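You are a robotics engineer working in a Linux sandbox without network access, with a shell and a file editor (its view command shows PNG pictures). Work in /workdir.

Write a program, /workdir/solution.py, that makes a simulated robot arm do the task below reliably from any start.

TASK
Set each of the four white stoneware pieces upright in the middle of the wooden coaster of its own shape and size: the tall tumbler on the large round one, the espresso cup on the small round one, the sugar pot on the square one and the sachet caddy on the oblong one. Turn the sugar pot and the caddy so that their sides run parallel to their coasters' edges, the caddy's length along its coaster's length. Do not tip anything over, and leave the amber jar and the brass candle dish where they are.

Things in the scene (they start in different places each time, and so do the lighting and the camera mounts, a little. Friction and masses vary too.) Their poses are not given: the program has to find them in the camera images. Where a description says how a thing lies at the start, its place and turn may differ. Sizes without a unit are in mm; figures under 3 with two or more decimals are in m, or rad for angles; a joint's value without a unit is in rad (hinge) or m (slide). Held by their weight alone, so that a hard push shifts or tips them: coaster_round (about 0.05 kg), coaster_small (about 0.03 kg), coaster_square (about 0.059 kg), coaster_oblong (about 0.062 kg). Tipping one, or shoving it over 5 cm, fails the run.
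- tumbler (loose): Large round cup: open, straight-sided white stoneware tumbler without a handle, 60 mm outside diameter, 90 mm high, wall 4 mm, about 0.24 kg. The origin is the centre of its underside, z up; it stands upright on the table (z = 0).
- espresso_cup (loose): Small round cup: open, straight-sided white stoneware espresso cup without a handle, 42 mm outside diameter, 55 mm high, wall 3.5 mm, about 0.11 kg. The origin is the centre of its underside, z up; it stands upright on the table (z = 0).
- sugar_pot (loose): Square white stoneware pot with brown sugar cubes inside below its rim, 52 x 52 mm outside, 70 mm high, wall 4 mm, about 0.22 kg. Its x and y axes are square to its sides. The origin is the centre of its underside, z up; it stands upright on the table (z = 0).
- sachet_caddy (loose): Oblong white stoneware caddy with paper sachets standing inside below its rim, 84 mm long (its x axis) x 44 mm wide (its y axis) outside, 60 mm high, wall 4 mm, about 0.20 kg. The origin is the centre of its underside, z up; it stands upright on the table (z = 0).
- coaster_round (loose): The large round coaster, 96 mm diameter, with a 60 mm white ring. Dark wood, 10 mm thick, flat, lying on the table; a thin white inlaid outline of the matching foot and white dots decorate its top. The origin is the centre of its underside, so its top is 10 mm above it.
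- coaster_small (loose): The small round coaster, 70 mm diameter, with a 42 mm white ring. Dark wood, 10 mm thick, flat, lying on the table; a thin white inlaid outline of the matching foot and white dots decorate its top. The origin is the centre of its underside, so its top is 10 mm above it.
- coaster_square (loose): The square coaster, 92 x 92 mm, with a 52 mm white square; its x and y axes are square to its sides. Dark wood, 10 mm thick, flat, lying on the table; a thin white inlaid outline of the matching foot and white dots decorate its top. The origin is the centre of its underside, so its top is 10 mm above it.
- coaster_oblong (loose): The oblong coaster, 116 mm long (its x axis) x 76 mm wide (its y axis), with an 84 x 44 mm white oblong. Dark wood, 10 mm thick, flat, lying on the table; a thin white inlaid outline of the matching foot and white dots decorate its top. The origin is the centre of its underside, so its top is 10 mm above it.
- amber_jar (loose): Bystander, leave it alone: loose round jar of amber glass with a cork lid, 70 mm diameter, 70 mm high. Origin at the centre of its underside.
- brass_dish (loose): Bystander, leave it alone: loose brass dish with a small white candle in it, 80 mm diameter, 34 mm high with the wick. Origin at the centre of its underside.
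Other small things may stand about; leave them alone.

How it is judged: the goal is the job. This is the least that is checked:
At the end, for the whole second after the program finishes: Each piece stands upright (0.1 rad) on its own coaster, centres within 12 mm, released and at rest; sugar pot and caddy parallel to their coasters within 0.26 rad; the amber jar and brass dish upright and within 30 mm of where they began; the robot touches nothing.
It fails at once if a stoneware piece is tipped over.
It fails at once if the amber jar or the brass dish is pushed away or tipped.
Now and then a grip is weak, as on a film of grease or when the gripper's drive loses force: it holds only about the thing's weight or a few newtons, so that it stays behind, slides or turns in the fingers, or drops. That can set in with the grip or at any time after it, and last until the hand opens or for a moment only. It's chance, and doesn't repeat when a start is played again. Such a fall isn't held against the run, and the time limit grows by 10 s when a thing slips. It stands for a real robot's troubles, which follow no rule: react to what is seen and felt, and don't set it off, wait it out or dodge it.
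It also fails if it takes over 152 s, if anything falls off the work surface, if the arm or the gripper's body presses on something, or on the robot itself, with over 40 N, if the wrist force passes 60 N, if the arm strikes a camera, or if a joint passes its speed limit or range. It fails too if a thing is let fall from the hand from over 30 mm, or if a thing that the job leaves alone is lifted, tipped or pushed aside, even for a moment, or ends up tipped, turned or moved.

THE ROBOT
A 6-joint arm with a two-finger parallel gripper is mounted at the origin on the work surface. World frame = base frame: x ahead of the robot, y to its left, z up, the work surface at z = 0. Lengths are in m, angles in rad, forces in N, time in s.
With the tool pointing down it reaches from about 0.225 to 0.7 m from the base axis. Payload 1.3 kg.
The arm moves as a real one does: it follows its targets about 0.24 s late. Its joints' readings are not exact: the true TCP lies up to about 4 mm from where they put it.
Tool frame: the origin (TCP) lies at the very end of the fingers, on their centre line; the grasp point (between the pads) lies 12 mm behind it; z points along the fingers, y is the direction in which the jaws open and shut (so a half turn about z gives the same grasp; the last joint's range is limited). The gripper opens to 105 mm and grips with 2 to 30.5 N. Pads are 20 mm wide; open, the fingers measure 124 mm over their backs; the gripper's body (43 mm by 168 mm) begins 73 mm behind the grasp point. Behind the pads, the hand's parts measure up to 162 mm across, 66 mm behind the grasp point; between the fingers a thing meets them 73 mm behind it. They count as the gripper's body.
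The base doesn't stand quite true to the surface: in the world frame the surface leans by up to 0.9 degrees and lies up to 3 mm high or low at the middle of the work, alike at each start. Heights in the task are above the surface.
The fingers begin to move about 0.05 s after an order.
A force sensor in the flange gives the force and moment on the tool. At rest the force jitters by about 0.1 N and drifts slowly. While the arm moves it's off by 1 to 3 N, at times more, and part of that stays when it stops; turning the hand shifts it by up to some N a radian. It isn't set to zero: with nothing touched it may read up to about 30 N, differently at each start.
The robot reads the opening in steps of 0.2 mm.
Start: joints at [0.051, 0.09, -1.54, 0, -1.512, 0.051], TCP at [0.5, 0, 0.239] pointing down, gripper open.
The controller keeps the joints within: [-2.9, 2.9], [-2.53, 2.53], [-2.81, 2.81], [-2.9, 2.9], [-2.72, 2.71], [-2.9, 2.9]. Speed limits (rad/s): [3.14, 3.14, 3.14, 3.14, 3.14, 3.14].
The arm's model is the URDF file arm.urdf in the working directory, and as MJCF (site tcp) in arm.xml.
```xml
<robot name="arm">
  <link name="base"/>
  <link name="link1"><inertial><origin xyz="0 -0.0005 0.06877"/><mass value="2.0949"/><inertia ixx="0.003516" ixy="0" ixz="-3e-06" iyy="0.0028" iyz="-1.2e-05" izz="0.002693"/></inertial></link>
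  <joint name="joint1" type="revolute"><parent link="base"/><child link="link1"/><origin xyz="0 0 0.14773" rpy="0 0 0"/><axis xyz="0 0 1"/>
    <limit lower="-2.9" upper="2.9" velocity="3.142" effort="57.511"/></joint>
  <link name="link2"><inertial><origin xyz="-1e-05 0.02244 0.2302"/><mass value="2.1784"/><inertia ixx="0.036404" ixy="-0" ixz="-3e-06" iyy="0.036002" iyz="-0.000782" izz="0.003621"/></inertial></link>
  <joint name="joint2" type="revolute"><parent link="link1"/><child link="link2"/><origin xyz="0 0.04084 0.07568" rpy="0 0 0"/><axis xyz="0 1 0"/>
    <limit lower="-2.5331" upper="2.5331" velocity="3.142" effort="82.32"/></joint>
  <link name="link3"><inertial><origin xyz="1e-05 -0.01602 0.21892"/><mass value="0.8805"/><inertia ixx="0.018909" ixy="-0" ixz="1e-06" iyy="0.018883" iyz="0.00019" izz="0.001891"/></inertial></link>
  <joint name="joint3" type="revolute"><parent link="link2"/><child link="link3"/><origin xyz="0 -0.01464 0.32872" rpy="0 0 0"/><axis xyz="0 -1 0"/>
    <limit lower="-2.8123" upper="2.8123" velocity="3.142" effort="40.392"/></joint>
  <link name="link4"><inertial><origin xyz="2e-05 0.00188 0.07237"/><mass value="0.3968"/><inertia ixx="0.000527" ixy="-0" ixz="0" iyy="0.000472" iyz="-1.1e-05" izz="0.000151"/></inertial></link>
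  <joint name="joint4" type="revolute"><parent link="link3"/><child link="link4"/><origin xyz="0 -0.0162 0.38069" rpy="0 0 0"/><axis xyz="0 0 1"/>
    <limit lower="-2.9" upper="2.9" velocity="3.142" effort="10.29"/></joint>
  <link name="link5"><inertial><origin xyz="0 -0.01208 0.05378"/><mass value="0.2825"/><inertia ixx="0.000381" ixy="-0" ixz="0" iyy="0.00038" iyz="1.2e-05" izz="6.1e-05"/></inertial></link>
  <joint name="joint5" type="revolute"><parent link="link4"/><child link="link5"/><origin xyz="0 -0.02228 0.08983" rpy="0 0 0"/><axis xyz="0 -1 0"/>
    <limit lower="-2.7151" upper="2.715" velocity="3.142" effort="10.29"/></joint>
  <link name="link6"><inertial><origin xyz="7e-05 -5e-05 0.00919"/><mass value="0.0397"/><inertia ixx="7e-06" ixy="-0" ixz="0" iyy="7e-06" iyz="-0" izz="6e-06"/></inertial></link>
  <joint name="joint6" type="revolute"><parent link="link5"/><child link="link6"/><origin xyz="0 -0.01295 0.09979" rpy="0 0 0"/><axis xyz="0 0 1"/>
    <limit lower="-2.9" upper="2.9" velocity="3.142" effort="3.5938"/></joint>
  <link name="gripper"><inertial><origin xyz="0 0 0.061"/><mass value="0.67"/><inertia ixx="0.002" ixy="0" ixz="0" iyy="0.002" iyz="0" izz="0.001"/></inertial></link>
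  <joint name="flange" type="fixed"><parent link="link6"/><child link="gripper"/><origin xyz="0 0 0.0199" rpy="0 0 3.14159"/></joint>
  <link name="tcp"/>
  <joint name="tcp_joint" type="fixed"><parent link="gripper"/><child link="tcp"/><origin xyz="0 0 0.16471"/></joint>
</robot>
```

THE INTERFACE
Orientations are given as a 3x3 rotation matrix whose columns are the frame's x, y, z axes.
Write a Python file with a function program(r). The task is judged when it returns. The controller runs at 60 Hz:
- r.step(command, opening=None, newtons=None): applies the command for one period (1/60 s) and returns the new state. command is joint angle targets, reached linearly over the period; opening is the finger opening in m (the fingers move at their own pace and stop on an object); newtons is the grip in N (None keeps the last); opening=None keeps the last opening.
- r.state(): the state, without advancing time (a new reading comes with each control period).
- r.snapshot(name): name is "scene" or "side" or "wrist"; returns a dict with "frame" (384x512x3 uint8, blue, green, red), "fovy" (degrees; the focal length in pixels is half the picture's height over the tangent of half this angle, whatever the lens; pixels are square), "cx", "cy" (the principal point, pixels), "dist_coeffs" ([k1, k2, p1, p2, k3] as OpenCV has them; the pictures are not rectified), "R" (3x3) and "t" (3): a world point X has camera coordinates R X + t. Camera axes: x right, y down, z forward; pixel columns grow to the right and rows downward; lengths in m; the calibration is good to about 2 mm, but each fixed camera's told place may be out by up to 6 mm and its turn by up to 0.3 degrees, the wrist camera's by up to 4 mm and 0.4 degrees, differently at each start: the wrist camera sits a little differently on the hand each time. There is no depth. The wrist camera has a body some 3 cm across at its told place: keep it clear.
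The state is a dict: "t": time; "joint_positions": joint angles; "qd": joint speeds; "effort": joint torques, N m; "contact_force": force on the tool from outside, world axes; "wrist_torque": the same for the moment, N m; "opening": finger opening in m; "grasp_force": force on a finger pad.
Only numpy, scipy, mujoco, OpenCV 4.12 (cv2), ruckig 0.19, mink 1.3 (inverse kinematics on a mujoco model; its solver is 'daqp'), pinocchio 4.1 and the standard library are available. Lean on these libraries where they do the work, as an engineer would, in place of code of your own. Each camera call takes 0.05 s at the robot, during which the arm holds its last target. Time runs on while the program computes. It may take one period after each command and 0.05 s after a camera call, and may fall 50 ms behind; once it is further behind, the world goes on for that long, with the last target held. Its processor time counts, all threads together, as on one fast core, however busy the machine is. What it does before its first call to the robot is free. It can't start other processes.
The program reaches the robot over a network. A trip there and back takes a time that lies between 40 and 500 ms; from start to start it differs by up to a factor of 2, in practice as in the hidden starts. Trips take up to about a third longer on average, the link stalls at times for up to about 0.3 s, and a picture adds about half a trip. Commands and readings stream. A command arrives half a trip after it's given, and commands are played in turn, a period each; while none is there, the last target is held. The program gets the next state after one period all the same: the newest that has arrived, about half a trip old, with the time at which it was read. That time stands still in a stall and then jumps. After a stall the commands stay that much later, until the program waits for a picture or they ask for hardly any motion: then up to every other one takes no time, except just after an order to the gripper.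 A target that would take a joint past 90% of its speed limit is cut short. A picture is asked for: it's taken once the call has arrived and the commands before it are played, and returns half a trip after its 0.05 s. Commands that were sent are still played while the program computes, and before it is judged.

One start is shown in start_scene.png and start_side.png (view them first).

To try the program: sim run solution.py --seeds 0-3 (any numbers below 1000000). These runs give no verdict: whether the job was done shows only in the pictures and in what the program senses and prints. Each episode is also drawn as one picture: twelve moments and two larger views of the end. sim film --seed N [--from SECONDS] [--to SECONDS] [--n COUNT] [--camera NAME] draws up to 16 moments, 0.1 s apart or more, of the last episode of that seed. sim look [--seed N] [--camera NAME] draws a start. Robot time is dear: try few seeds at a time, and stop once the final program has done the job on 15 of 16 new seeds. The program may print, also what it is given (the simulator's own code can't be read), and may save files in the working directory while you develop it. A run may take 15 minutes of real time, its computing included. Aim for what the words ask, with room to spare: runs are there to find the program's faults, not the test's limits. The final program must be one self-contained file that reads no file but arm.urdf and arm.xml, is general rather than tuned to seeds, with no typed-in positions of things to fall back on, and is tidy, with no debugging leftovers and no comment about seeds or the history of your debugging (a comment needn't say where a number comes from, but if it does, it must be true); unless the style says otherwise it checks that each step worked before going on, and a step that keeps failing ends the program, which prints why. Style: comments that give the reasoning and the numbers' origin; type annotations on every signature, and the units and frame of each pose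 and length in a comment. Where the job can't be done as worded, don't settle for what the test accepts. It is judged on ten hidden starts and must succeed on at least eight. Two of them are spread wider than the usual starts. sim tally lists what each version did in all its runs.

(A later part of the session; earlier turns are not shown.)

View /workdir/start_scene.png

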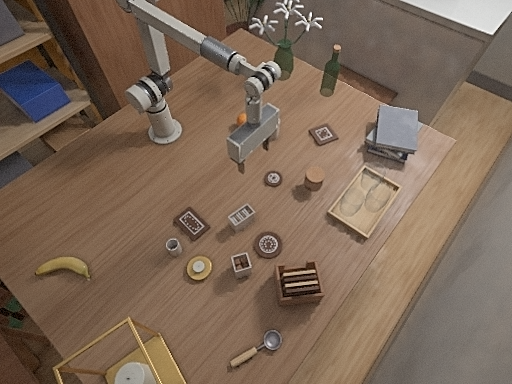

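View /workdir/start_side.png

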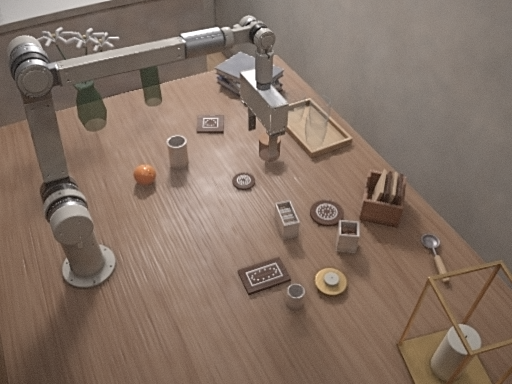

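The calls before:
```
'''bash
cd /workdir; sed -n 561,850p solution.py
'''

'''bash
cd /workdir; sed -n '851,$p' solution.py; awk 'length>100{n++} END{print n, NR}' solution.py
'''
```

```text
            return (view.warmth < -0.12).astype(np.float32)

        def cork(view: View) -> Array:
            # What sets it apart is that it is speckled, where wood is streaked.
            speckle = cv2.cornerMinEigenVal(np.exp(view.logs[..., 1]), 5)
            speckled = speckle > 2 * np.median(speckle[::4, ::4])
            tinted = (np.abs(view.warmth) < 0.2) & (np.abs(view.yellowness - 0.04) < 0.1)
            return (speckled & tinted).astype(np.float32)

        missing = []
        # The dish's brass rim lies about a centimetre up; the candle makes up its height.
        for thing, height, stuff, core in ((DISH, 0.01, brass, wax), (JAR, JAR.height, cork, cork)):
            plane = self.plane(height)
            cells = kernel_cells(thing.body.radius)
            distance = thing.body.distance(cells, np.zeros(6))
            ring = np.exp(-(distance / 0.002) ** 2 / 2)
            # Edge directions as doubled angles: an edge's sign drops out, and the straight
            # grain sums to nothing round a circle.
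            doubled = 2 * np.arctan2(cells[..., 1], cells[..., 0])
            roundness, cover = np.zeros(CELLS.shape[:2]), 0.3
            for view in views:
                logs, clear = view.rectify(view.logs, plane), view.rectify(view.clear, plane)
                dx, dy = cv2.Sobel(logs, -1, 0, 1), cv2.Sobel(logs, -1, 1, 0)
                xx, yy, xy = (cv2.transform(product, np.ones((1, 3)))
                              for product in (dx * dx, dy * dy, dx * dy))
                weight = clear / (xx + yy + 0.1)  # steps under some 5 % count for little
                roundness = roundness + (xx - yy + 2j * xy) * weight
                cover = cover + clear
            roundness = (roundness / cover).astype(np.complex64)
            score = (correlate(roundness.real.copy(), ring * np.cos(doubled))
                     + correlate(roundness.imag.copy(), ring * np.sin(doubled))) / ring.sum()
            # The stuff must be there on every side of the middle.
            covered = fuse(views, map(stuff, views), plane)
            halves = [(distance < -0.004) & (sign * cells[..., axis] > 0.005)
                      for sign in (-1, 1) for axis in (0, 1)]
            score *= np.min([correlate(covered, half / half.sum()) for half in halves], axis=0)
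            middle = distance < 0.01 - thing.body.radius
            score *= correlate(fuse(views, map(core, views), plane), middle / middle.sum())
            score *= self.vacant(self.poses)
            cell = peak(score)
            if score[cell] > 0.08:
                self.poses[thing] = self.standing(CELLS[cell], 0.0)
            else:
                missing.append(thing)
        return missing

    def map_strangers(self, views: Sequence[View]) -> None:
        """Mark as taken every cell that no view shows as bare table or as a known thing."""
        free = np.zeros(CELLS.shape[:2], bool)
        for view in views:
            # Bare table keeps within these colour ratios, in glare and in shadow. Wooden things
            # may too, but their edges are sharper and stronger than a shadow's.
            contrast = cv2.morphologyEx(view.logs[..., 1], cv2.MORPH_GRADIENT, np.ones((7, 7)))
            odd = ((np.abs(view.yellowness) > 0.04) | (np.abs(view.warmth) > 0.22)
                   | (contrast > 0.55)).astype(np.float32)
            for thing, pose in self.poses.items():
                view.blank(odd, apply(matrix(pose), thing.hull(0.008)))
            free |= view.rectify((1 - odd) * view.clear, self.plane(0.015)) > 0.5
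        taken = ndimage.binary_opening(~free, np.ones((3, 3)))
        self.stranger_distance = ndimage.distance_transform_edt(~taken) * CELL

    def refit(self, views: Sequence[View], thing: Thing) -> bool:
        """Update the pose of a thing that stands upright about where it is expected."""
        sights = [self.unhidden(view, thing) for view in views]
        pose = self.poses[thing]
        if thing in PIECES:
            trial = fit(sights, thing, pose, FREE)
            if not (trial.beats(FAIR_FIT) and self.grounded(trial.pose)
                    and self.lean(trial.pose) < self.LEANING):
                return False
            pose = self.seated(trial.pose, thing)
        result = fit(sights, thing, pose, RESTING)
        if not result.beats(FAIR_FIT if thing in PIECES else GOOD_FIT):
            return False
        self.poses[thing] = result.pose
        return True

    def grounded(self, pose: Pose) -> bool:
        """Whether a piece could rest at the pose's height.

        A rim also fits its coaster's inlay, but only with the piece sunk into the table.
        """
        return -0.01 < pose[2] - self.standing(pose[:2], 0.0)[2] < 0.02

    def seated(self, pose: Pose, piece: Thing) -> Pose:
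        """The upright pose under the same rim, on the coaster there or else on the table."""
        rim = along_axis(pose, piece.height)
        height = max((coaster.height for coaster in COASTERS
                      if coaster.body.distance(rim[:2], self.poses[coaster]) < 0), default=0.0)
        return along_axis(self.standing(rim[:2], rim[5], height + piece.height), -piece.height)

    def refind(self, views: Sequence[View], piece: Thing) -> bool:
        """Search the views for a piece that may have moved or may lean on a coaster's edge."""
        sights = [(view, view.clear) for view in views]
        others = {thing: pose for thing, pose in self.poses.items()
                  if thing is not piece and thing not in COASTERS}
        near = np.linalg.norm(CELLS - self.poses[piece][:2], axis=-1) < 0.15
        for guess in self.guesses(views, piece, near & self.vacant(others), lift=0.005):
            result = fit(sights, piece, guess, FREE)
            result = fit(sights, piece, result.pose, FREE)
            if result.beats(GOOD_FIT, 2 * HALF_OUTLINE + 1) and self.grounded(result.pose):
                leaning = self.lean(result.pose) > self.LEANING
                self.poses[piece] = result.pose if leaning else self.seated(result.pose, piece)
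                return True
        return False

    def misplacement(self, piece: Thing) -> tuple[float, float, float]:
        """The piece's distance [m] from its coaster's middle, its turn and its lean [rad]."""
        pose, goal = self.poses[piece], self.poses[COASTER_OF[piece]]
        offset = apply(np.linalg.inv(matrix(goal)), pose[:3])[:2]
        turn = wrap(pose[5] - goal[5], piece.body.period)
        return float(np.linalg.norm(offset)), abs(turn), self.lean(pose)

    def clearance(self, points: Array, moving: Thing) -> Array:
        """Distance [m] from points [m, base frame] to the nearest thing but `moving`.

        Passing over a known thing counts as the height by which it is cleared. Anything else
        may be of any height.
        """
        index = np.moveaxis((points[..., :2] - CELLS[0, 0]) / CELL, -1, 0)
        gaps = [ndimage.map_coordinates(self.stranger_distance, index, order=1)]
        for thing, pose in self.poses.items():
            if thing is not moving:
                above = points[..., 2] - pose[2] - thing.height
                gaps.append(np.maximum(thing.body.distance(points[..., :2], pose), above))
        return np.min(gaps, axis=0)

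    def route(self, piece: Thing, start: Array, goal: Array) -> Array:
        """Points xy [m] from start to goal that keep the carried piece away from other things.

        A piece that falls on a coaster's edge may topple, so edges are crossed seldom and squarely.
        """
        cells = CELLS[::2, ::2]
        radius = max(piece.body.radius, piece.body.half[1] + FINGER_THICKNESS)
        tall = self.stranger_distance[::2, ::2]
        cost = np.ones(cells.shape[:2])
        for thing, pose in self.poses.items():
            distance = thing.body.distance(cells, pose)
            if thing in COASTERS:
                cost += 6 * ((distance > -0.005) & (distance < piece.body.radius + 0.005))
            elif thing is not piece:
                tall = np.minimum(tall, distance)
        cost += 40 * np.clip(1 - (tall - radius) / 0.025, 0, 2) ** 3  # rises within 25 mm
        span = np.linalg.norm(cells, axis=-1)
        outside = np.maximum(REACH[0] - span, span + radius - REACH[1])
        cost += 1000 * np.maximum(outside, 0)

        rows, cols = cost.shape
        node = np.arange(cost.size).reshape(rows, cols)
        tails, heads, lengths = [], [], []
        for di, dj in ((0, 1), (1, 0), (1, 1), (1, -1), (1, 2), (1, -2), (2, 1), (2, -1)):
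            tail = node[:rows - di, max(0, -dj):cols - max(0, dj)].ravel()
            tails.append(tail)
            heads.append(tail + di * cols + dj)
            lengths.append(np.hypot(di, dj) * (cost.flat[tail] + cost.flat[heads[-1]]))
        graph = sparse.csr_matrix((np.concatenate(lengths),
                                   (np.concatenate(tails), np.concatenate(heads))),
                                  shape=(cost.size, cost.size))
        first, last = (np.linalg.norm(cells - end, axis=-1).argmin() for end in (start, goal))
        towards_goal = sparse.csgraph.dijkstra(graph, False, last, True)[1]
        nodes = [first]
        while nodes[-1] != last:
            nodes.append(towards_goal[nodes[-1]])
        return smooth(np.vstack([start, cells.reshape(-1, 2)[nodes[1:-1]], goal]), 1.5)


def smooth(path: Array, width: float) -> Array:
    """The path with its corners rounded over about width points and its ends kept."""
    pad = int(4 * width) + 1
    mirrored = np.pad(path, ((pad, pad), (0, 0)), "reflect", reflect_type="odd")
    return ndimage.gaussian_filter1d(mirrored, width, axis=0)[pad:-pad]


# ----------------------------------------------------------------------------- the arm

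class Arm:
    """Hand motions, the gripper and the wrist camera."""

    PERIOD = 1 / 60
    # The arm trails its targets by 0.24 s; after twice that it has all but stopped.
    SETTLING = 0.45
    # [rad/s] for the last and the first joint, well under their limit of 3.14.
    WRIST_RATE, BASE_RATE = 2.0, 1.3
    HAND_TO_TOOL = np.diag([1.0, -1.0, -1.0, 1.0])

    def __init__(self, robot: Any) -> None:
        self.robot = robot
        self.joints = mink.Configuration(mujoco.MjModel.from_xml_path("arm.xml"))
        self.task = mink.FrameTask("tcp", "site", position_cost=1.0, orientation_cost=0.3)
        self.limits = [mink.ConfigurationLimit(self.joints.model)]
        self.state = robot.state()
        shot = robot.snapshot("wrist")
        self.joints.update(np.array(self.state["joint_positions"]))
        self.pose = self.reading()  # the hand's latest target [base frame]
        self.mount = told_extrinsic(shot) @ matrix(self.pose)  # hand frame to camera frame, as told
        self.first_view = View(shot, self.mount, self.state["opening"])

    def reading(self) -> Pose:
        """The hand's pose [base frame] by the latest joint readings."""
        joints = mink.Configuration(self.joints.model, np.array(self.state["joint_positions"]))
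        tool = joints.get_transform_frame_to_world("tcp", "site").as_matrix()
        return vector(tool @ self.HAND_TO_TOOL, 0.0)

    def step(self, opening: float | None = None, newtons: float | None = None) -> None:
        """Send the present joint targets for one period."""
        self.state = self.robot.step(self.joints.q, opening=opening, newtons=newtons)

    def aim(self, pose: Pose) -> None:
        """Move the joint targets to a hand pose [base frame] close to the last one."""
        self.task.set_target(mink.SE3.from_matrix(matrix(pose) @ self.HAND_TO_TOOL))
        for _ in range(2):
            velocity = mink.solve_ik(self.joints, [self.task], 1.0, "daqp", 1e-6, limits=self.limits)
            self.joints.integrate_inplace(velocity, 1.0)
        if np.abs(self.task.compute_error(self.joints)).max() > 0.002:
            raise Failure(f"the hand cannot reach {np.round(pose[:3], 3)}")
        self.pose = pose

    def follow(self, waypoints: Sequence[Pose], speed: float,
               alarm: Callable[[], bool] = lambda: False) -> bool:
        """Lead the hand through poses [base frame] at up to speed [m/s].

        Brakes and returns False if the alarm goes off. Does not wait for the arm to arrive.
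        """
        path = np.vstack([self.pose, *waypoints])
        change = np.diff(path, axis=0)
        swing = np.diff(np.arctan2(path[:, 1], path[:, 0]))
        # Progress is counted in seconds at full speed, whichever motion is the slowest.
        durations = np.max([np.linalg.norm(change[:, :3], axis=1) / speed,
                            np.linalg.norm(change[:, 3:5], axis=1) / 0.6,
                            np.abs(change[:, 5] - swing) / self.WRIST_RATE,
                            np.abs(swing) / self.BASE_RATE], axis=0)
        marks = np.r_[0, np.cumsum(durations + 1e-6)]
        even = np.linspace(0, marks[-1], int(marks[-1] / self.PERIOD) + 2)
        path = smooth(np.array([np.interp(even, marks, column) for column in path.T]).T, 3)

        generator, request, result = Ruckig(1, self.PERIOD), InputParameter(1), OutputParameter(1)
        request.target_position = [marks[-1]]
        # Full speed within half a second: gentle enough not to rock a piece in the fingers.
        request.max_velocity, request.max_acceleration, request.max_jerk = [1.0], [3.0], [20.0]
        alarmed, status = False, Result.Working
        while status == Result.Working:
            status = generator.update(request, result)
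            result.pass_to_input(request)
            self.aim(np.array([np.interp(result.new_position[0], even, column) for column in path.T]))
            self.step()
            if not alarmed and alarm():
                alarmed = True
                request.control_interface = ControlInterface.Velocity
        return not alarmed

    def travel(self, goal: Pose, speed: float) -> None:
        """Swing round the base to goal [base frame], so as not to cut in close to it."""
        path = np.linspace(self.pose, goal, 30)
        spans = np.linspace(np.hypot(*self.pose[:2]), np.hypot(*goal[:2]), 30)
        angles = np.linspace(bearing(self.pose), bearing(goal), 30)
        path[:, :2] = spans[:, None] * np.c_[np.cos(angles), np.sin(angles)]
        self.follow(path[1:], speed)

    def hold(self, seconds: float) -> list[dict[str, Any]]:
        """Keep still; returns the states read meanwhile."""
        states = []
        for _ in range(round(seconds / self.PERIOD)):
            self.step()
            states.append(self.state)
        return states

    def wait(self, done: Callable[[], bool], seconds: float) -> bool:
        """Keep still until done() or for at most seconds; returns done()."""
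        for _ in range(round(seconds / self.PERIOD)):
            if done():
                return True
            self.step()
        return done()

    def arrived(self) -> bool:
        """Whether the readings, which come late, show the arm within about 0.5 mm of its target."""
        return np.abs(self.state["joint_positions"] - self.joints.q).max() < 0.001

    def force(self) -> Array:
        """The force on the tool [N, base axes], averaged over 0.15 s at rest."""
        return np.mean([state["contact_force"] for state in self.hold(0.15)], axis=0)

    def open(self, opening: float) -> None:
        """Open the fingers to opening [m] and see that they got there."""
        self.step(opening=opening)
        if not self.wait(lambda: self.state["opening"] > opening - 0.003, 4.0):
            raise Failure("the fingers do not open")

    def look(self) -> View:
        """A picture from the wrist camera once the arm has come to rest."""
```

```text
        self.hold(self.SETTLING)
        shot = self.robot.snapshot("wrist")
        self.step()
        return View(shot, self.mount, self.state["opening"])


# ----------------------------------------------------------------------------- the job

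@dataclass
class Grasp:
    """How to move a piece; yaws in rad, base frame."""

    turn: float       # the hand's yaw less the piece's, while it is held
    pick_yaw: float   # the hand's yaw on taking the piece
    place_yaw: float  # the hand's yaw on setting it down
    width: float      # the piece's size between the jaws [m]

    @property
    def opening(self) -> float:
        """The opening [m] for coming and going: 11 mm spare on each side."""
        return min(self.width + 0.022, MAX_OPENING)


class Job:
    """The task, step by step."""

    TIME_LIMIT, SLIP_BONUS = 152.0, 10.0  # [s], from the task
    ATTEMPTS = 5
    HOVER = 0.145  # TCP above the table [m]: 45 mm over the tumbler on its coaster
    # The fingertips go this far below the rim [m]. The piece hangs with its centre of mass
    # below the pads, and the hand's body stays higher than any of the task's things.
    DEPTH = 0.024
    # Heights of a carried piece's underside [m]; the lowest that clears everything is used.
    # At the first, a piece that slips out falls only a short way, yet is free of the fingers
    # before it lands even on a coaster, so it cannot be dragged over.
    CARRY_HEIGHTS = (0.042, 0.07, 0.105, 0.135, 0.185)
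    # Holds several times the heaviest piece's 2.4 N, yet lets it slide before it presses hard.
    GRIP = 12.0
    TRAVEL_SPEED, CARRY_SPEED, VERTICAL_SPEED = 0.5, 0.22, 0.13  # [m/s]
    # Stopping takes up to 0.9 s from a touch, which at this speed [m/s] is 13 mm: about 35 N
    # if the piece has just fallen out and the fingers come down on its rim.
    LOWERING_SPEED = 0.015
    # A piece counts as placed within this offset [m], turn and lean [rad]: a third of the
    # offset and the turn that the task allows.
    PLACED = (0.004, 0.085, Scene.LEANING)

    def __init__(self, robot: Any) -> None:
        self.arm = Arm(robot)
        self.scene = Scene()
        self.deadline = self.TIME_LIMIT

    def run(self) -> None:
        """Move pieces until each has been seen in its place."""
        self.survey()
        attempts = dict.fromkeys(PIECES, 0)
        while todo := [piece for piece in PIECES if not self.placed(piece)]:
            # The lowest pieces first, but touching up a piece on its coaster comes last.
            piece = min(todo, key=lambda each: self.scene.misplacement(each)[0] < 0.01)
            attempts[piece] += 1
            if attempts[piece] > self.ATTEMPTS:
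                raise Failure(f"the {piece.name} is not in place after {self.ATTEMPTS} tries")
            if self.arm.state["t"] > self.deadline - 16:
                raise Failure(f"no time is left to move the {piece.name}")
            try:
                self.move(piece)
            except Setback as setback:
                self.say(f"the {piece.name} {setback}")
                self.withdraw()
                self.search(piece)
            else:
                self.withdraw()
                self.inspect(piece)
            offset, turn, _ = self.scene.misplacement(piece)
            self.say(f"the {piece.name} stands {offset * 1000:.1f} mm and {turn:.3f} rad "
                     "from its place")

    def say(self, news: str) -> None:
        """Print news with the robot's time."""
        print(f"{self.arm.state['t']:5.1f} s: {news}")

    def placed(self, piece: Thing) -> bool:
        """Whether the piece was last seen in its place."""
        return bool(np.all(np.less(self.scene.misplacement(piece), self.PLACED)))

    def look(self) -> View:
        """A picture from where the hand is, with the camera's calibration applied."""
        view = self.arm.look()
        view.extrinsic = self.scene.correction @ view.told
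        return view

    def survey(self) -> None:
        """Photograph the table ahead of the arm and find everything on it."""
        def station(angle: float, span: float, z: float, tilt: float, twist: float) -> Pose:
            """The hand span [m] out at a bearing and z [m] up, tilted outward and twisted [rad]."""
            c, s = np.cos(angle), np.sin(angle)
            return np.array([span * c, span * s, z, tilt * s, -tilt * c, angle + twist])

        # Tilted by 0.24 rad the camera looks straight down and sees some 0.75 m across, so
        # neighbouring pictures overlap. Those with the hand turned a quarter either way tell
        # an error in the camera's mount from a shift of the things.
        first = [station(-0.15, 0.55, 0.27, 0, -1.4),
                 *(station(angle, 0.50, 0.36, 0.24, 0) for angle in np.linspace(-0.8, 0.8, 5)),
                 station(0.15, 0.55, 0.27, 0, 1.4)]
        # Should something be missing, two higher sweeps look further in, out and to the sides.
        second = [*(station(angle, 0.36, 0.42, 0.24, 0) for angle in np.linspace(0.9, -0.9, 4)),
                  *(station(angle, 0.53, 0.42, 0.24, 0) for angle in np.linspace(-1.0, 1.0, 5))]
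        views = [self.arm.first_view]
        for stations in (first, second):
            for pose in stations:
                self.arm.travel(pose, self.TRAVEL_SPEED)
                views.append(self.look())
            missing = self.scene.survey(views)
            if not missing:
                return
        raise Failure("cannot find the " + ", the ".join(thing.name for thing in missing))

    def hover(self, xy: Array, yaw: float) -> Pose:
        """The hand's pose above xy [m, base frame], clear of everything."""
        return self.scene.standing(xy, yaw, self.HOVER)

    def withdraw(self) -> None:
        """Raise the empty hand clear of everything."""
        hand = self.arm.pose
        above = self.hover(hand[:2], hand[5])
        if hand[2] < above[2] - 0.001:
            # Along the fingers until they are past the rim, in case the hand leans.
            free = along_axis(hand, min(self.DEPTH + 0.01, above[2] - hand[2]))
            self.arm.follow([free, self.hover(free[:2], hand[5])], 1.5 * self.VERTICAL_SPEED)

    def inspect(self, piece: Thing) -> None:
        """Measure the piece below the hand, and its coaster if that is in sight."""
        views = [self.look()]
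        if self.scene.refit(views, piece):
            self.scene.refit(views, COASTER_OF[piece])
        else:
            self.search(piece)

    def search(self, piece: Thing) -> None:
        """Find a piece near its last known place, and measure the coasters round it anew."""
        self.arm.step(opening=MAX_OPENING)
        centre = self.scene.poses[piece]
        twist = np.clip(self.arm.pose[5] - bearing(self.arm.pose), -2.2, 2.2)
        # Two pictures 10 cm apart give the rim's height and lean. The second is taken further
        # in, where nothing tall stands.
        middle = np.mean([pose[:2] for pose in self.scene.poses.values()], axis=0)
        inward = 0.7 * middle - centre[:2]
        places = [centre[:2], centre[:2] + 0.1 * inward / np.linalg.norm(inward)]
        for height, turn in ((0.2, twist), (0.26, 0.0)):
            views = []
            for x, y in places:
                angle, span = np.arctan2(y, x), np.clip(np.hypot(x, y), REACH[0], 0.69)
                xy = span * np.array([np.cos(angle), np.sin(angle)])
                self.arm.travel(self.scene.standing(xy, angle + turn, height), self.TRAVEL_SPEED)
                views.append(self.look())
            if self.scene.refind(views, piece):
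                for coaster in COASTERS:
                    if np.linalg.norm((self.scene.poses[coaster] - centre)[:2]) < 0.15:
                        self.scene.refit(views, coaster)
                return
        raise Failure(f"cannot find the {piece.name} standing; it may have fallen over")

    def hand_pose(self, piece: Thing, pose: Pose, yaw: float) -> Pose:
        """The hand, at yaw [rad], on a piece at pose [base frame]."""
        return np.r_[along_axis(pose, piece.height - self.DEPTH)[:5], yaw]

    def target(self, piece: Thing) -> Pose:
        """The piece's pose in the middle of its coaster [base frame]."""
        coaster = COASTER_OF[piece]
        return along_axis(self.scene.poses[coaster], coaster.height)

    def choose_grasp(self, piece: Thing) -> Grasp:
        """The hand's yaws that leave it the most room at both ends, with little turning."""
        start, goal = self.scene.poses[piece], self.target(piece)
        period = piece.body.period
        camera = np.linalg.inv(self.arm.mount)[:3, 3]
        upper = np.vstack([
            lattice((-BODY_HALF_X, BODY_HALF_X), np.linspace(-BODY_HALF_Y, BODY_HALF_Y, 9), [CARRIAGE_Z]),
            camera + lattice((-0.015, 0.015), (-0.015, 0.015), [-0.015])])

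        def options(pose: Pose, turn: float, opening: float) -> list[tuple[float, float]]:
            """Each yaw the last joint can give the hand at pose, with its cost in lack of room."""
            backs = opening / 2 + FINGER_THICKNESS
            points = np.vstack([upper, lattice((-FINGER_HALF_WIDTH, 0, FINGER_HALF_WIDTH),
                                               (-backs, backs), [0])])
            costs = []
            for yaw in pose[5] + turn + np.arange(-3 * np.pi, 3 * np.pi, period or np.pi / 12):
                if abs(yaw - bearing(pose)) < 2.5:
                    placed = apply(matrix(self.hand_pose(piece, pose, yaw)), points)
                    room = self.scene.clearance(placed, piece).min()
                    # Glass may go unseen, so the hand had best not jut out beyond the reach.
                    jut = max(0.0, np.hypot(*placed[:, :2].T).max() - REACH[1])
                    costs.append((yaw, 20 * max(0.0, 1 - room / 0.02) ** 2 + 100 * jut))
            return costs

        grasps = []
        # The caddy is taken across its width unless only the other way leaves room.
        for turn, extra in ((0.0, 0.0), (np.pi / 2, 3.0))[:2 if period == np.pi else 1]:
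            grasp = Grasp(turn, 0.0, 0.0, 2 * piece.body.half[0 if turn else 1])
            places = options(goal, turn, grasp.opening)
            for pick, pick_cost in options(start, turn, grasp.opening):
                for place, place_cost in places:
                    turning = 0.5 * abs(place - pick) + 0.3 * abs(pick - self.arm.pose[5])
                    winding = 0.2 * (abs(pick - bearing(start)) + abs(place - bearing(goal)))
                    grasps.append((extra + pick_cost + place_cost + turning + winding,
                                   Grasp(turn, pick, place, grasp.width)))
        return min(grasps, key=lambda each: each[0])[1]

    def plan_carry(self, piece: Thing, grasp: Grasp, hand: Pose) -> list[Pose]:
        """Hand poses [base frame] from above the piece to above its coaster, as low as is safe."""
        points = self.scene.route(piece, hand[:2], self.target(piece)[:2])
        # The last joint turns in mid-route, not at the ends where room is tightest. Its angle,
        # not the yaw, is what runs evenly, so that a detour cannot take it past its limit.
        bearings = np.arctan2(points[:, 1], points[:, 0])
        first, last = hand[5] - bearings[0], grasp.place_yaw - bearings[-1]
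        yaws = bearings + first + (last - first) * np.clip(np.linspace(-0.2, 1.2, len(points)), 0, 1)
        # The foot is taken 18 mm lower than it hangs, in case the piece slides in the fingers.
        foot = apply(matrix(self.nominal_hold(piece, grasp)), piece.body.samples(-0.018)[0])
        backs = grasp.width / 2 + FINGER_THICKNESS
        load = np.vstack([foot, lattice((-FINGER_HALF_WIDTH, FINGER_HALF_WIDTH), (-backs, backs), [0])])
        for height in self.CARRY_HEIGHTS:
            path = [self.scene.standing(xy, yaw, height + piece.height - self.DEPTH)
                    for xy, yaw in zip(points, yaws)]
            swept = np.array([apply(matrix(pose), load) for pose in path])
            if self.scene.clearance(swept, piece).min() > 0.01:
                break
        return path

    def nominal_hold(self, piece: Thing, grasp: Grasp) -> Pose:
        """The piece's pose in the hand frame if it has not slipped."""
        return pose_at(0, 0, self.DEPTH - piece.height, -grasp.turn)

    def move(self, piece: Thing) -> None:
        """Take the piece and set it on its coaster; leaves the hand open round it."""
        grasp = self.choose_grasp(piece)
        self.arm.step(opening=grasp.opening, newtons=self.GRIP)
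        expected = self.scene.poses[piece]
        self.arm.travel(self.hover(along_axis(expected, piece.height)[:2], grasp.pick_yaw),
                        self.TRAVEL_SPEED)
        # A leaning piece has just been measured in two pictures, which one cannot better.
        if self.scene.lean(expected) < Scene.LEANING and not self.scene.refit([self.look()], piece):
            raise Setback("is not where it was last seen")
        start = self.scene.poses[piece]
        yaw = grasp.pick_yaw + wrap(start[5] + grasp.turn - grasp.pick_yaw, piece.body.period)
        hand = self.hand_pose(piece, start, yaw)
        path = self.plan_carry(piece, grasp, hand)

        self.grip(hand, grasp)
        # Straight up, then upright if the piece leant, at the lowest carrying height first.
        lowest = self.CARRY_HEIGHTS[0] + piece.height - self.DEPTH
        lifted = self.scene.standing(hand[:2], yaw, lowest)
        self.carry(piece, grasp, [at_height(hand, hand[2] + 0.015), lifted], self.VERTICAL_SPEED)
        nominal = self.nominal_hold(piece, grasp)
        held = self.measure_held(piece, grasp, self.look(), nominal)
        slid = np.linalg.norm((held - nominal)[:3]) > 0.01
        if (slid or self.weak()) and self.scene.lean(start) < Scene.LEANING:
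            # A fresh grip is safer, and here the piece is known to stand well.
            self.set_down(piece, grasp, held, start)
            raise Setback("was held weakly and put back")

        if path[0][2] > lifted[2] + 0.001:
            self.carry(piece, grasp, path[:1], self.VERTICAL_SPEED)
        self.carry(piece, grasp, path[1:], self.CARRY_SPEED)
        above = self.scene.standing(path[-1][:2], path[-1][5], lowest)
        if path[-1][2] > above[2] + 0.001:
            self.arm.hold(Arm.SETTLING)
            self.carry(piece, grasp, [above], self.VERTICAL_SPEED)
        # Piece and coaster in one picture: the arm's and the camera's errors drop out.
        view = self.look()
        held = self.measure_held(piece, grasp, view, held)
        self.scene.poses[piece] = vector(view.hand @ matrix(held), 0.0)
        self.scene.refit([view], COASTER_OF[piece])
        self.set_down(piece, grasp, held, self.target(piece))

    def grip(self, hand: Pose, grasp: Grasp) -> None:
        """Bring the hand down to a pose [base frame] and close it on the piece there."""
        arm = self.arm
        arm.open(grasp.opening)
        resting = arm.force()

        def struck() -> bool:
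            # Motion alone puts the sensor off by up to 3 N, at times more.
            return np.linalg.norm(arm.state["contact_force"] - resting) > 8

        if arm.follow([along_axis(hand, self.DEPTH + 0.015), hand], self.VERTICAL_SPEED, struck):
            arm.wait(lambda: arm.arrived() or struck(), 1.2)
        if struck() or np.linalg.norm(arm.pose[:3] - hand[:3]) > 0.001:
            raise Setback("was in the fingers' way")
        for _ in range(3):
            # The order goes past the piece, so that its loss shows as the fingers closing further.
            arm.step(opening=grasp.width - 0.016, newtons=self.GRIP)
            arm.wait(lambda: arm.state["opening"] < grasp.width + 0.003, 2.5)
            arm.hold(0.25)  # for the fingers to seat and the force to build
            square = abs(arm.state["opening"] - grasp.width) < 0.003
            if square and not self.weak():
                return
            arm.open(grasp.opening)
            if not square:
                raise Setback("was not gripped squarely")
            self.say("the grip is weak and is taken anew")
        raise Setback("could not be gripped firmly")

    def weak(self) -> bool:
        """Whether the pads press much less than they were told to."""
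        return self.arm.state["grasp_force"] < 0.6 * self.GRIP

    def lost(self, grasp: Grasp) -> bool:
        """Whether the fingers have closed further than the piece would let them."""
        return self.arm.state["opening"] < grasp.width - 0.005

    def note_loss(self, piece: Thing, hand: Pose) -> Setback:
        """Record that the piece left the hand at a pose [base frame]."""
        self.deadline += self.SLIP_BONUS
        self.scene.poses[piece] = self.scene.standing(hand[:2], hand[5])
        return Setback("slipped out of the fingers")

    def carry(self, piece: Thing, grasp: Grasp, path: Sequence[Pose], speed: float,
              enough: Callable[[], bool] = lambda: False) -> None:
        """Lead the hand through poses [base frame] until enough(), or the piece is lost."""
        where: list[Pose] = []

        def alarm() -> bool:
            if self.lost(grasp):
                where.append(self.arm.reading())
            return bool(where) or enough()

        self.arm.follow(path, speed, alarm)
        if where:
            raise self.note_loss(piece, where[0])

    def measure_held(self, piece: Thing, grasp: Grasp, view: View, expected: Pose) -> Pose:
        """The piece's pose in the hand frame, from a view taken just now."""
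        if self.lost(grasp):
            raise self.note_loss(piece, self.arm.pose)
        # The camera looks in between the fingers, so they do not hide what they hold.
        sights = [(view.from_hand(), view.outside_hand(grasp.width + 0.02))]
        upright = np.r_[expected[:3], 0, 0, expected[5]]
        best = max((fit(sights, piece, along_axis(upright, -slide), SLIDING)
                    for slide in (0, 0.008, 0.016)), key=lambda each: each.quality)
        # Shadows on the rim can feign a lean of about 0.1 rad; a true one that small rights itself.
        swung = fit(sights, piece, best.pose, SWINGING)
        if abs(swung.pose[4]) > 0.15 and swung.quality > best.quality:
            best = swung
        # The fingers feel the piece, so a fair fit will do. Failing that, set_down() still
        # feels for the ground and the result is checked.
        return best.pose if best.beats(FAIR_FIT) else expected

    def set_down(self, piece: Thing, grasp: Grasp, held: Pose, goal: Pose) -> None:
        """Stand the piece (at held in the hand frame) at goal [base frame] and let go of it."""
        arm = self.arm
        yaw = arm.pose[5] + held[5]
        goal = np.r_[goal[:5], yaw + wrap(goal[5] - yaw, piece.body.period)]
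        hand = vector(matrix(goal) @ np.linalg.inv(matrix(held)), arm.pose[5])
        hanging = arm.force()[2]

        def support() -> float:
            """The upward force [N] that has come on the hand."""
            return arm.state["contact_force"][2] - hanging

        for _ in range(8):
            if arm.pose[2] > hand[2] + 0.002:
                # Centre the piece, then go down to just short of where it should touch.
                centred = at_height(hand, max(arm.pose[2] - 0.006, hand[2] + 0.002))
                path = [centred, along_axis(hand, 0.001)]
            else:
                # The readings come too late to end a steady descent gently, so go on in steps.
                path = [along_axis(arm.pose, -0.0012)]
            self.carry(piece, grasp, path, self.LOWERING_SPEED, lambda: support() > 5)
            arm.wait(lambda: arm.arrived() or support() > 5, 1.0)
            borne = arm.force()[2] - hanging
            if self.lost(grasp):
                raise self.note_loss(piece, arm.pose)
            # Well above the expected height, only a force beyond the sensor's errors counts.
            if borne > (5 if arm.pose[2] > hand[2] + 0.004 else 1.5):
                break
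        else:
            if arm.pose[2] > hand[2]:
                raise Failure(f"something keeps the {piece.name} from being lowered")
            # The hand is below its place, so the piece stands and slides in a weak grip.
            self.say(f"the {piece.name} is let go without its support being felt")
        self.scene.poses[piece] = goal
        arm.open(grasp.opening)


def program(r: Any) -> None:
    """Do the job, or say why it cannot be done."""
    job = Job(r)
    try:
        job.run()
        print("All four pieces stand on their coasters.")
    except Failure as failure:
        print(f"Stopped: {failure}.")
    job.arm.wait(job.arm.arrived, 1.5)
7 1242
```

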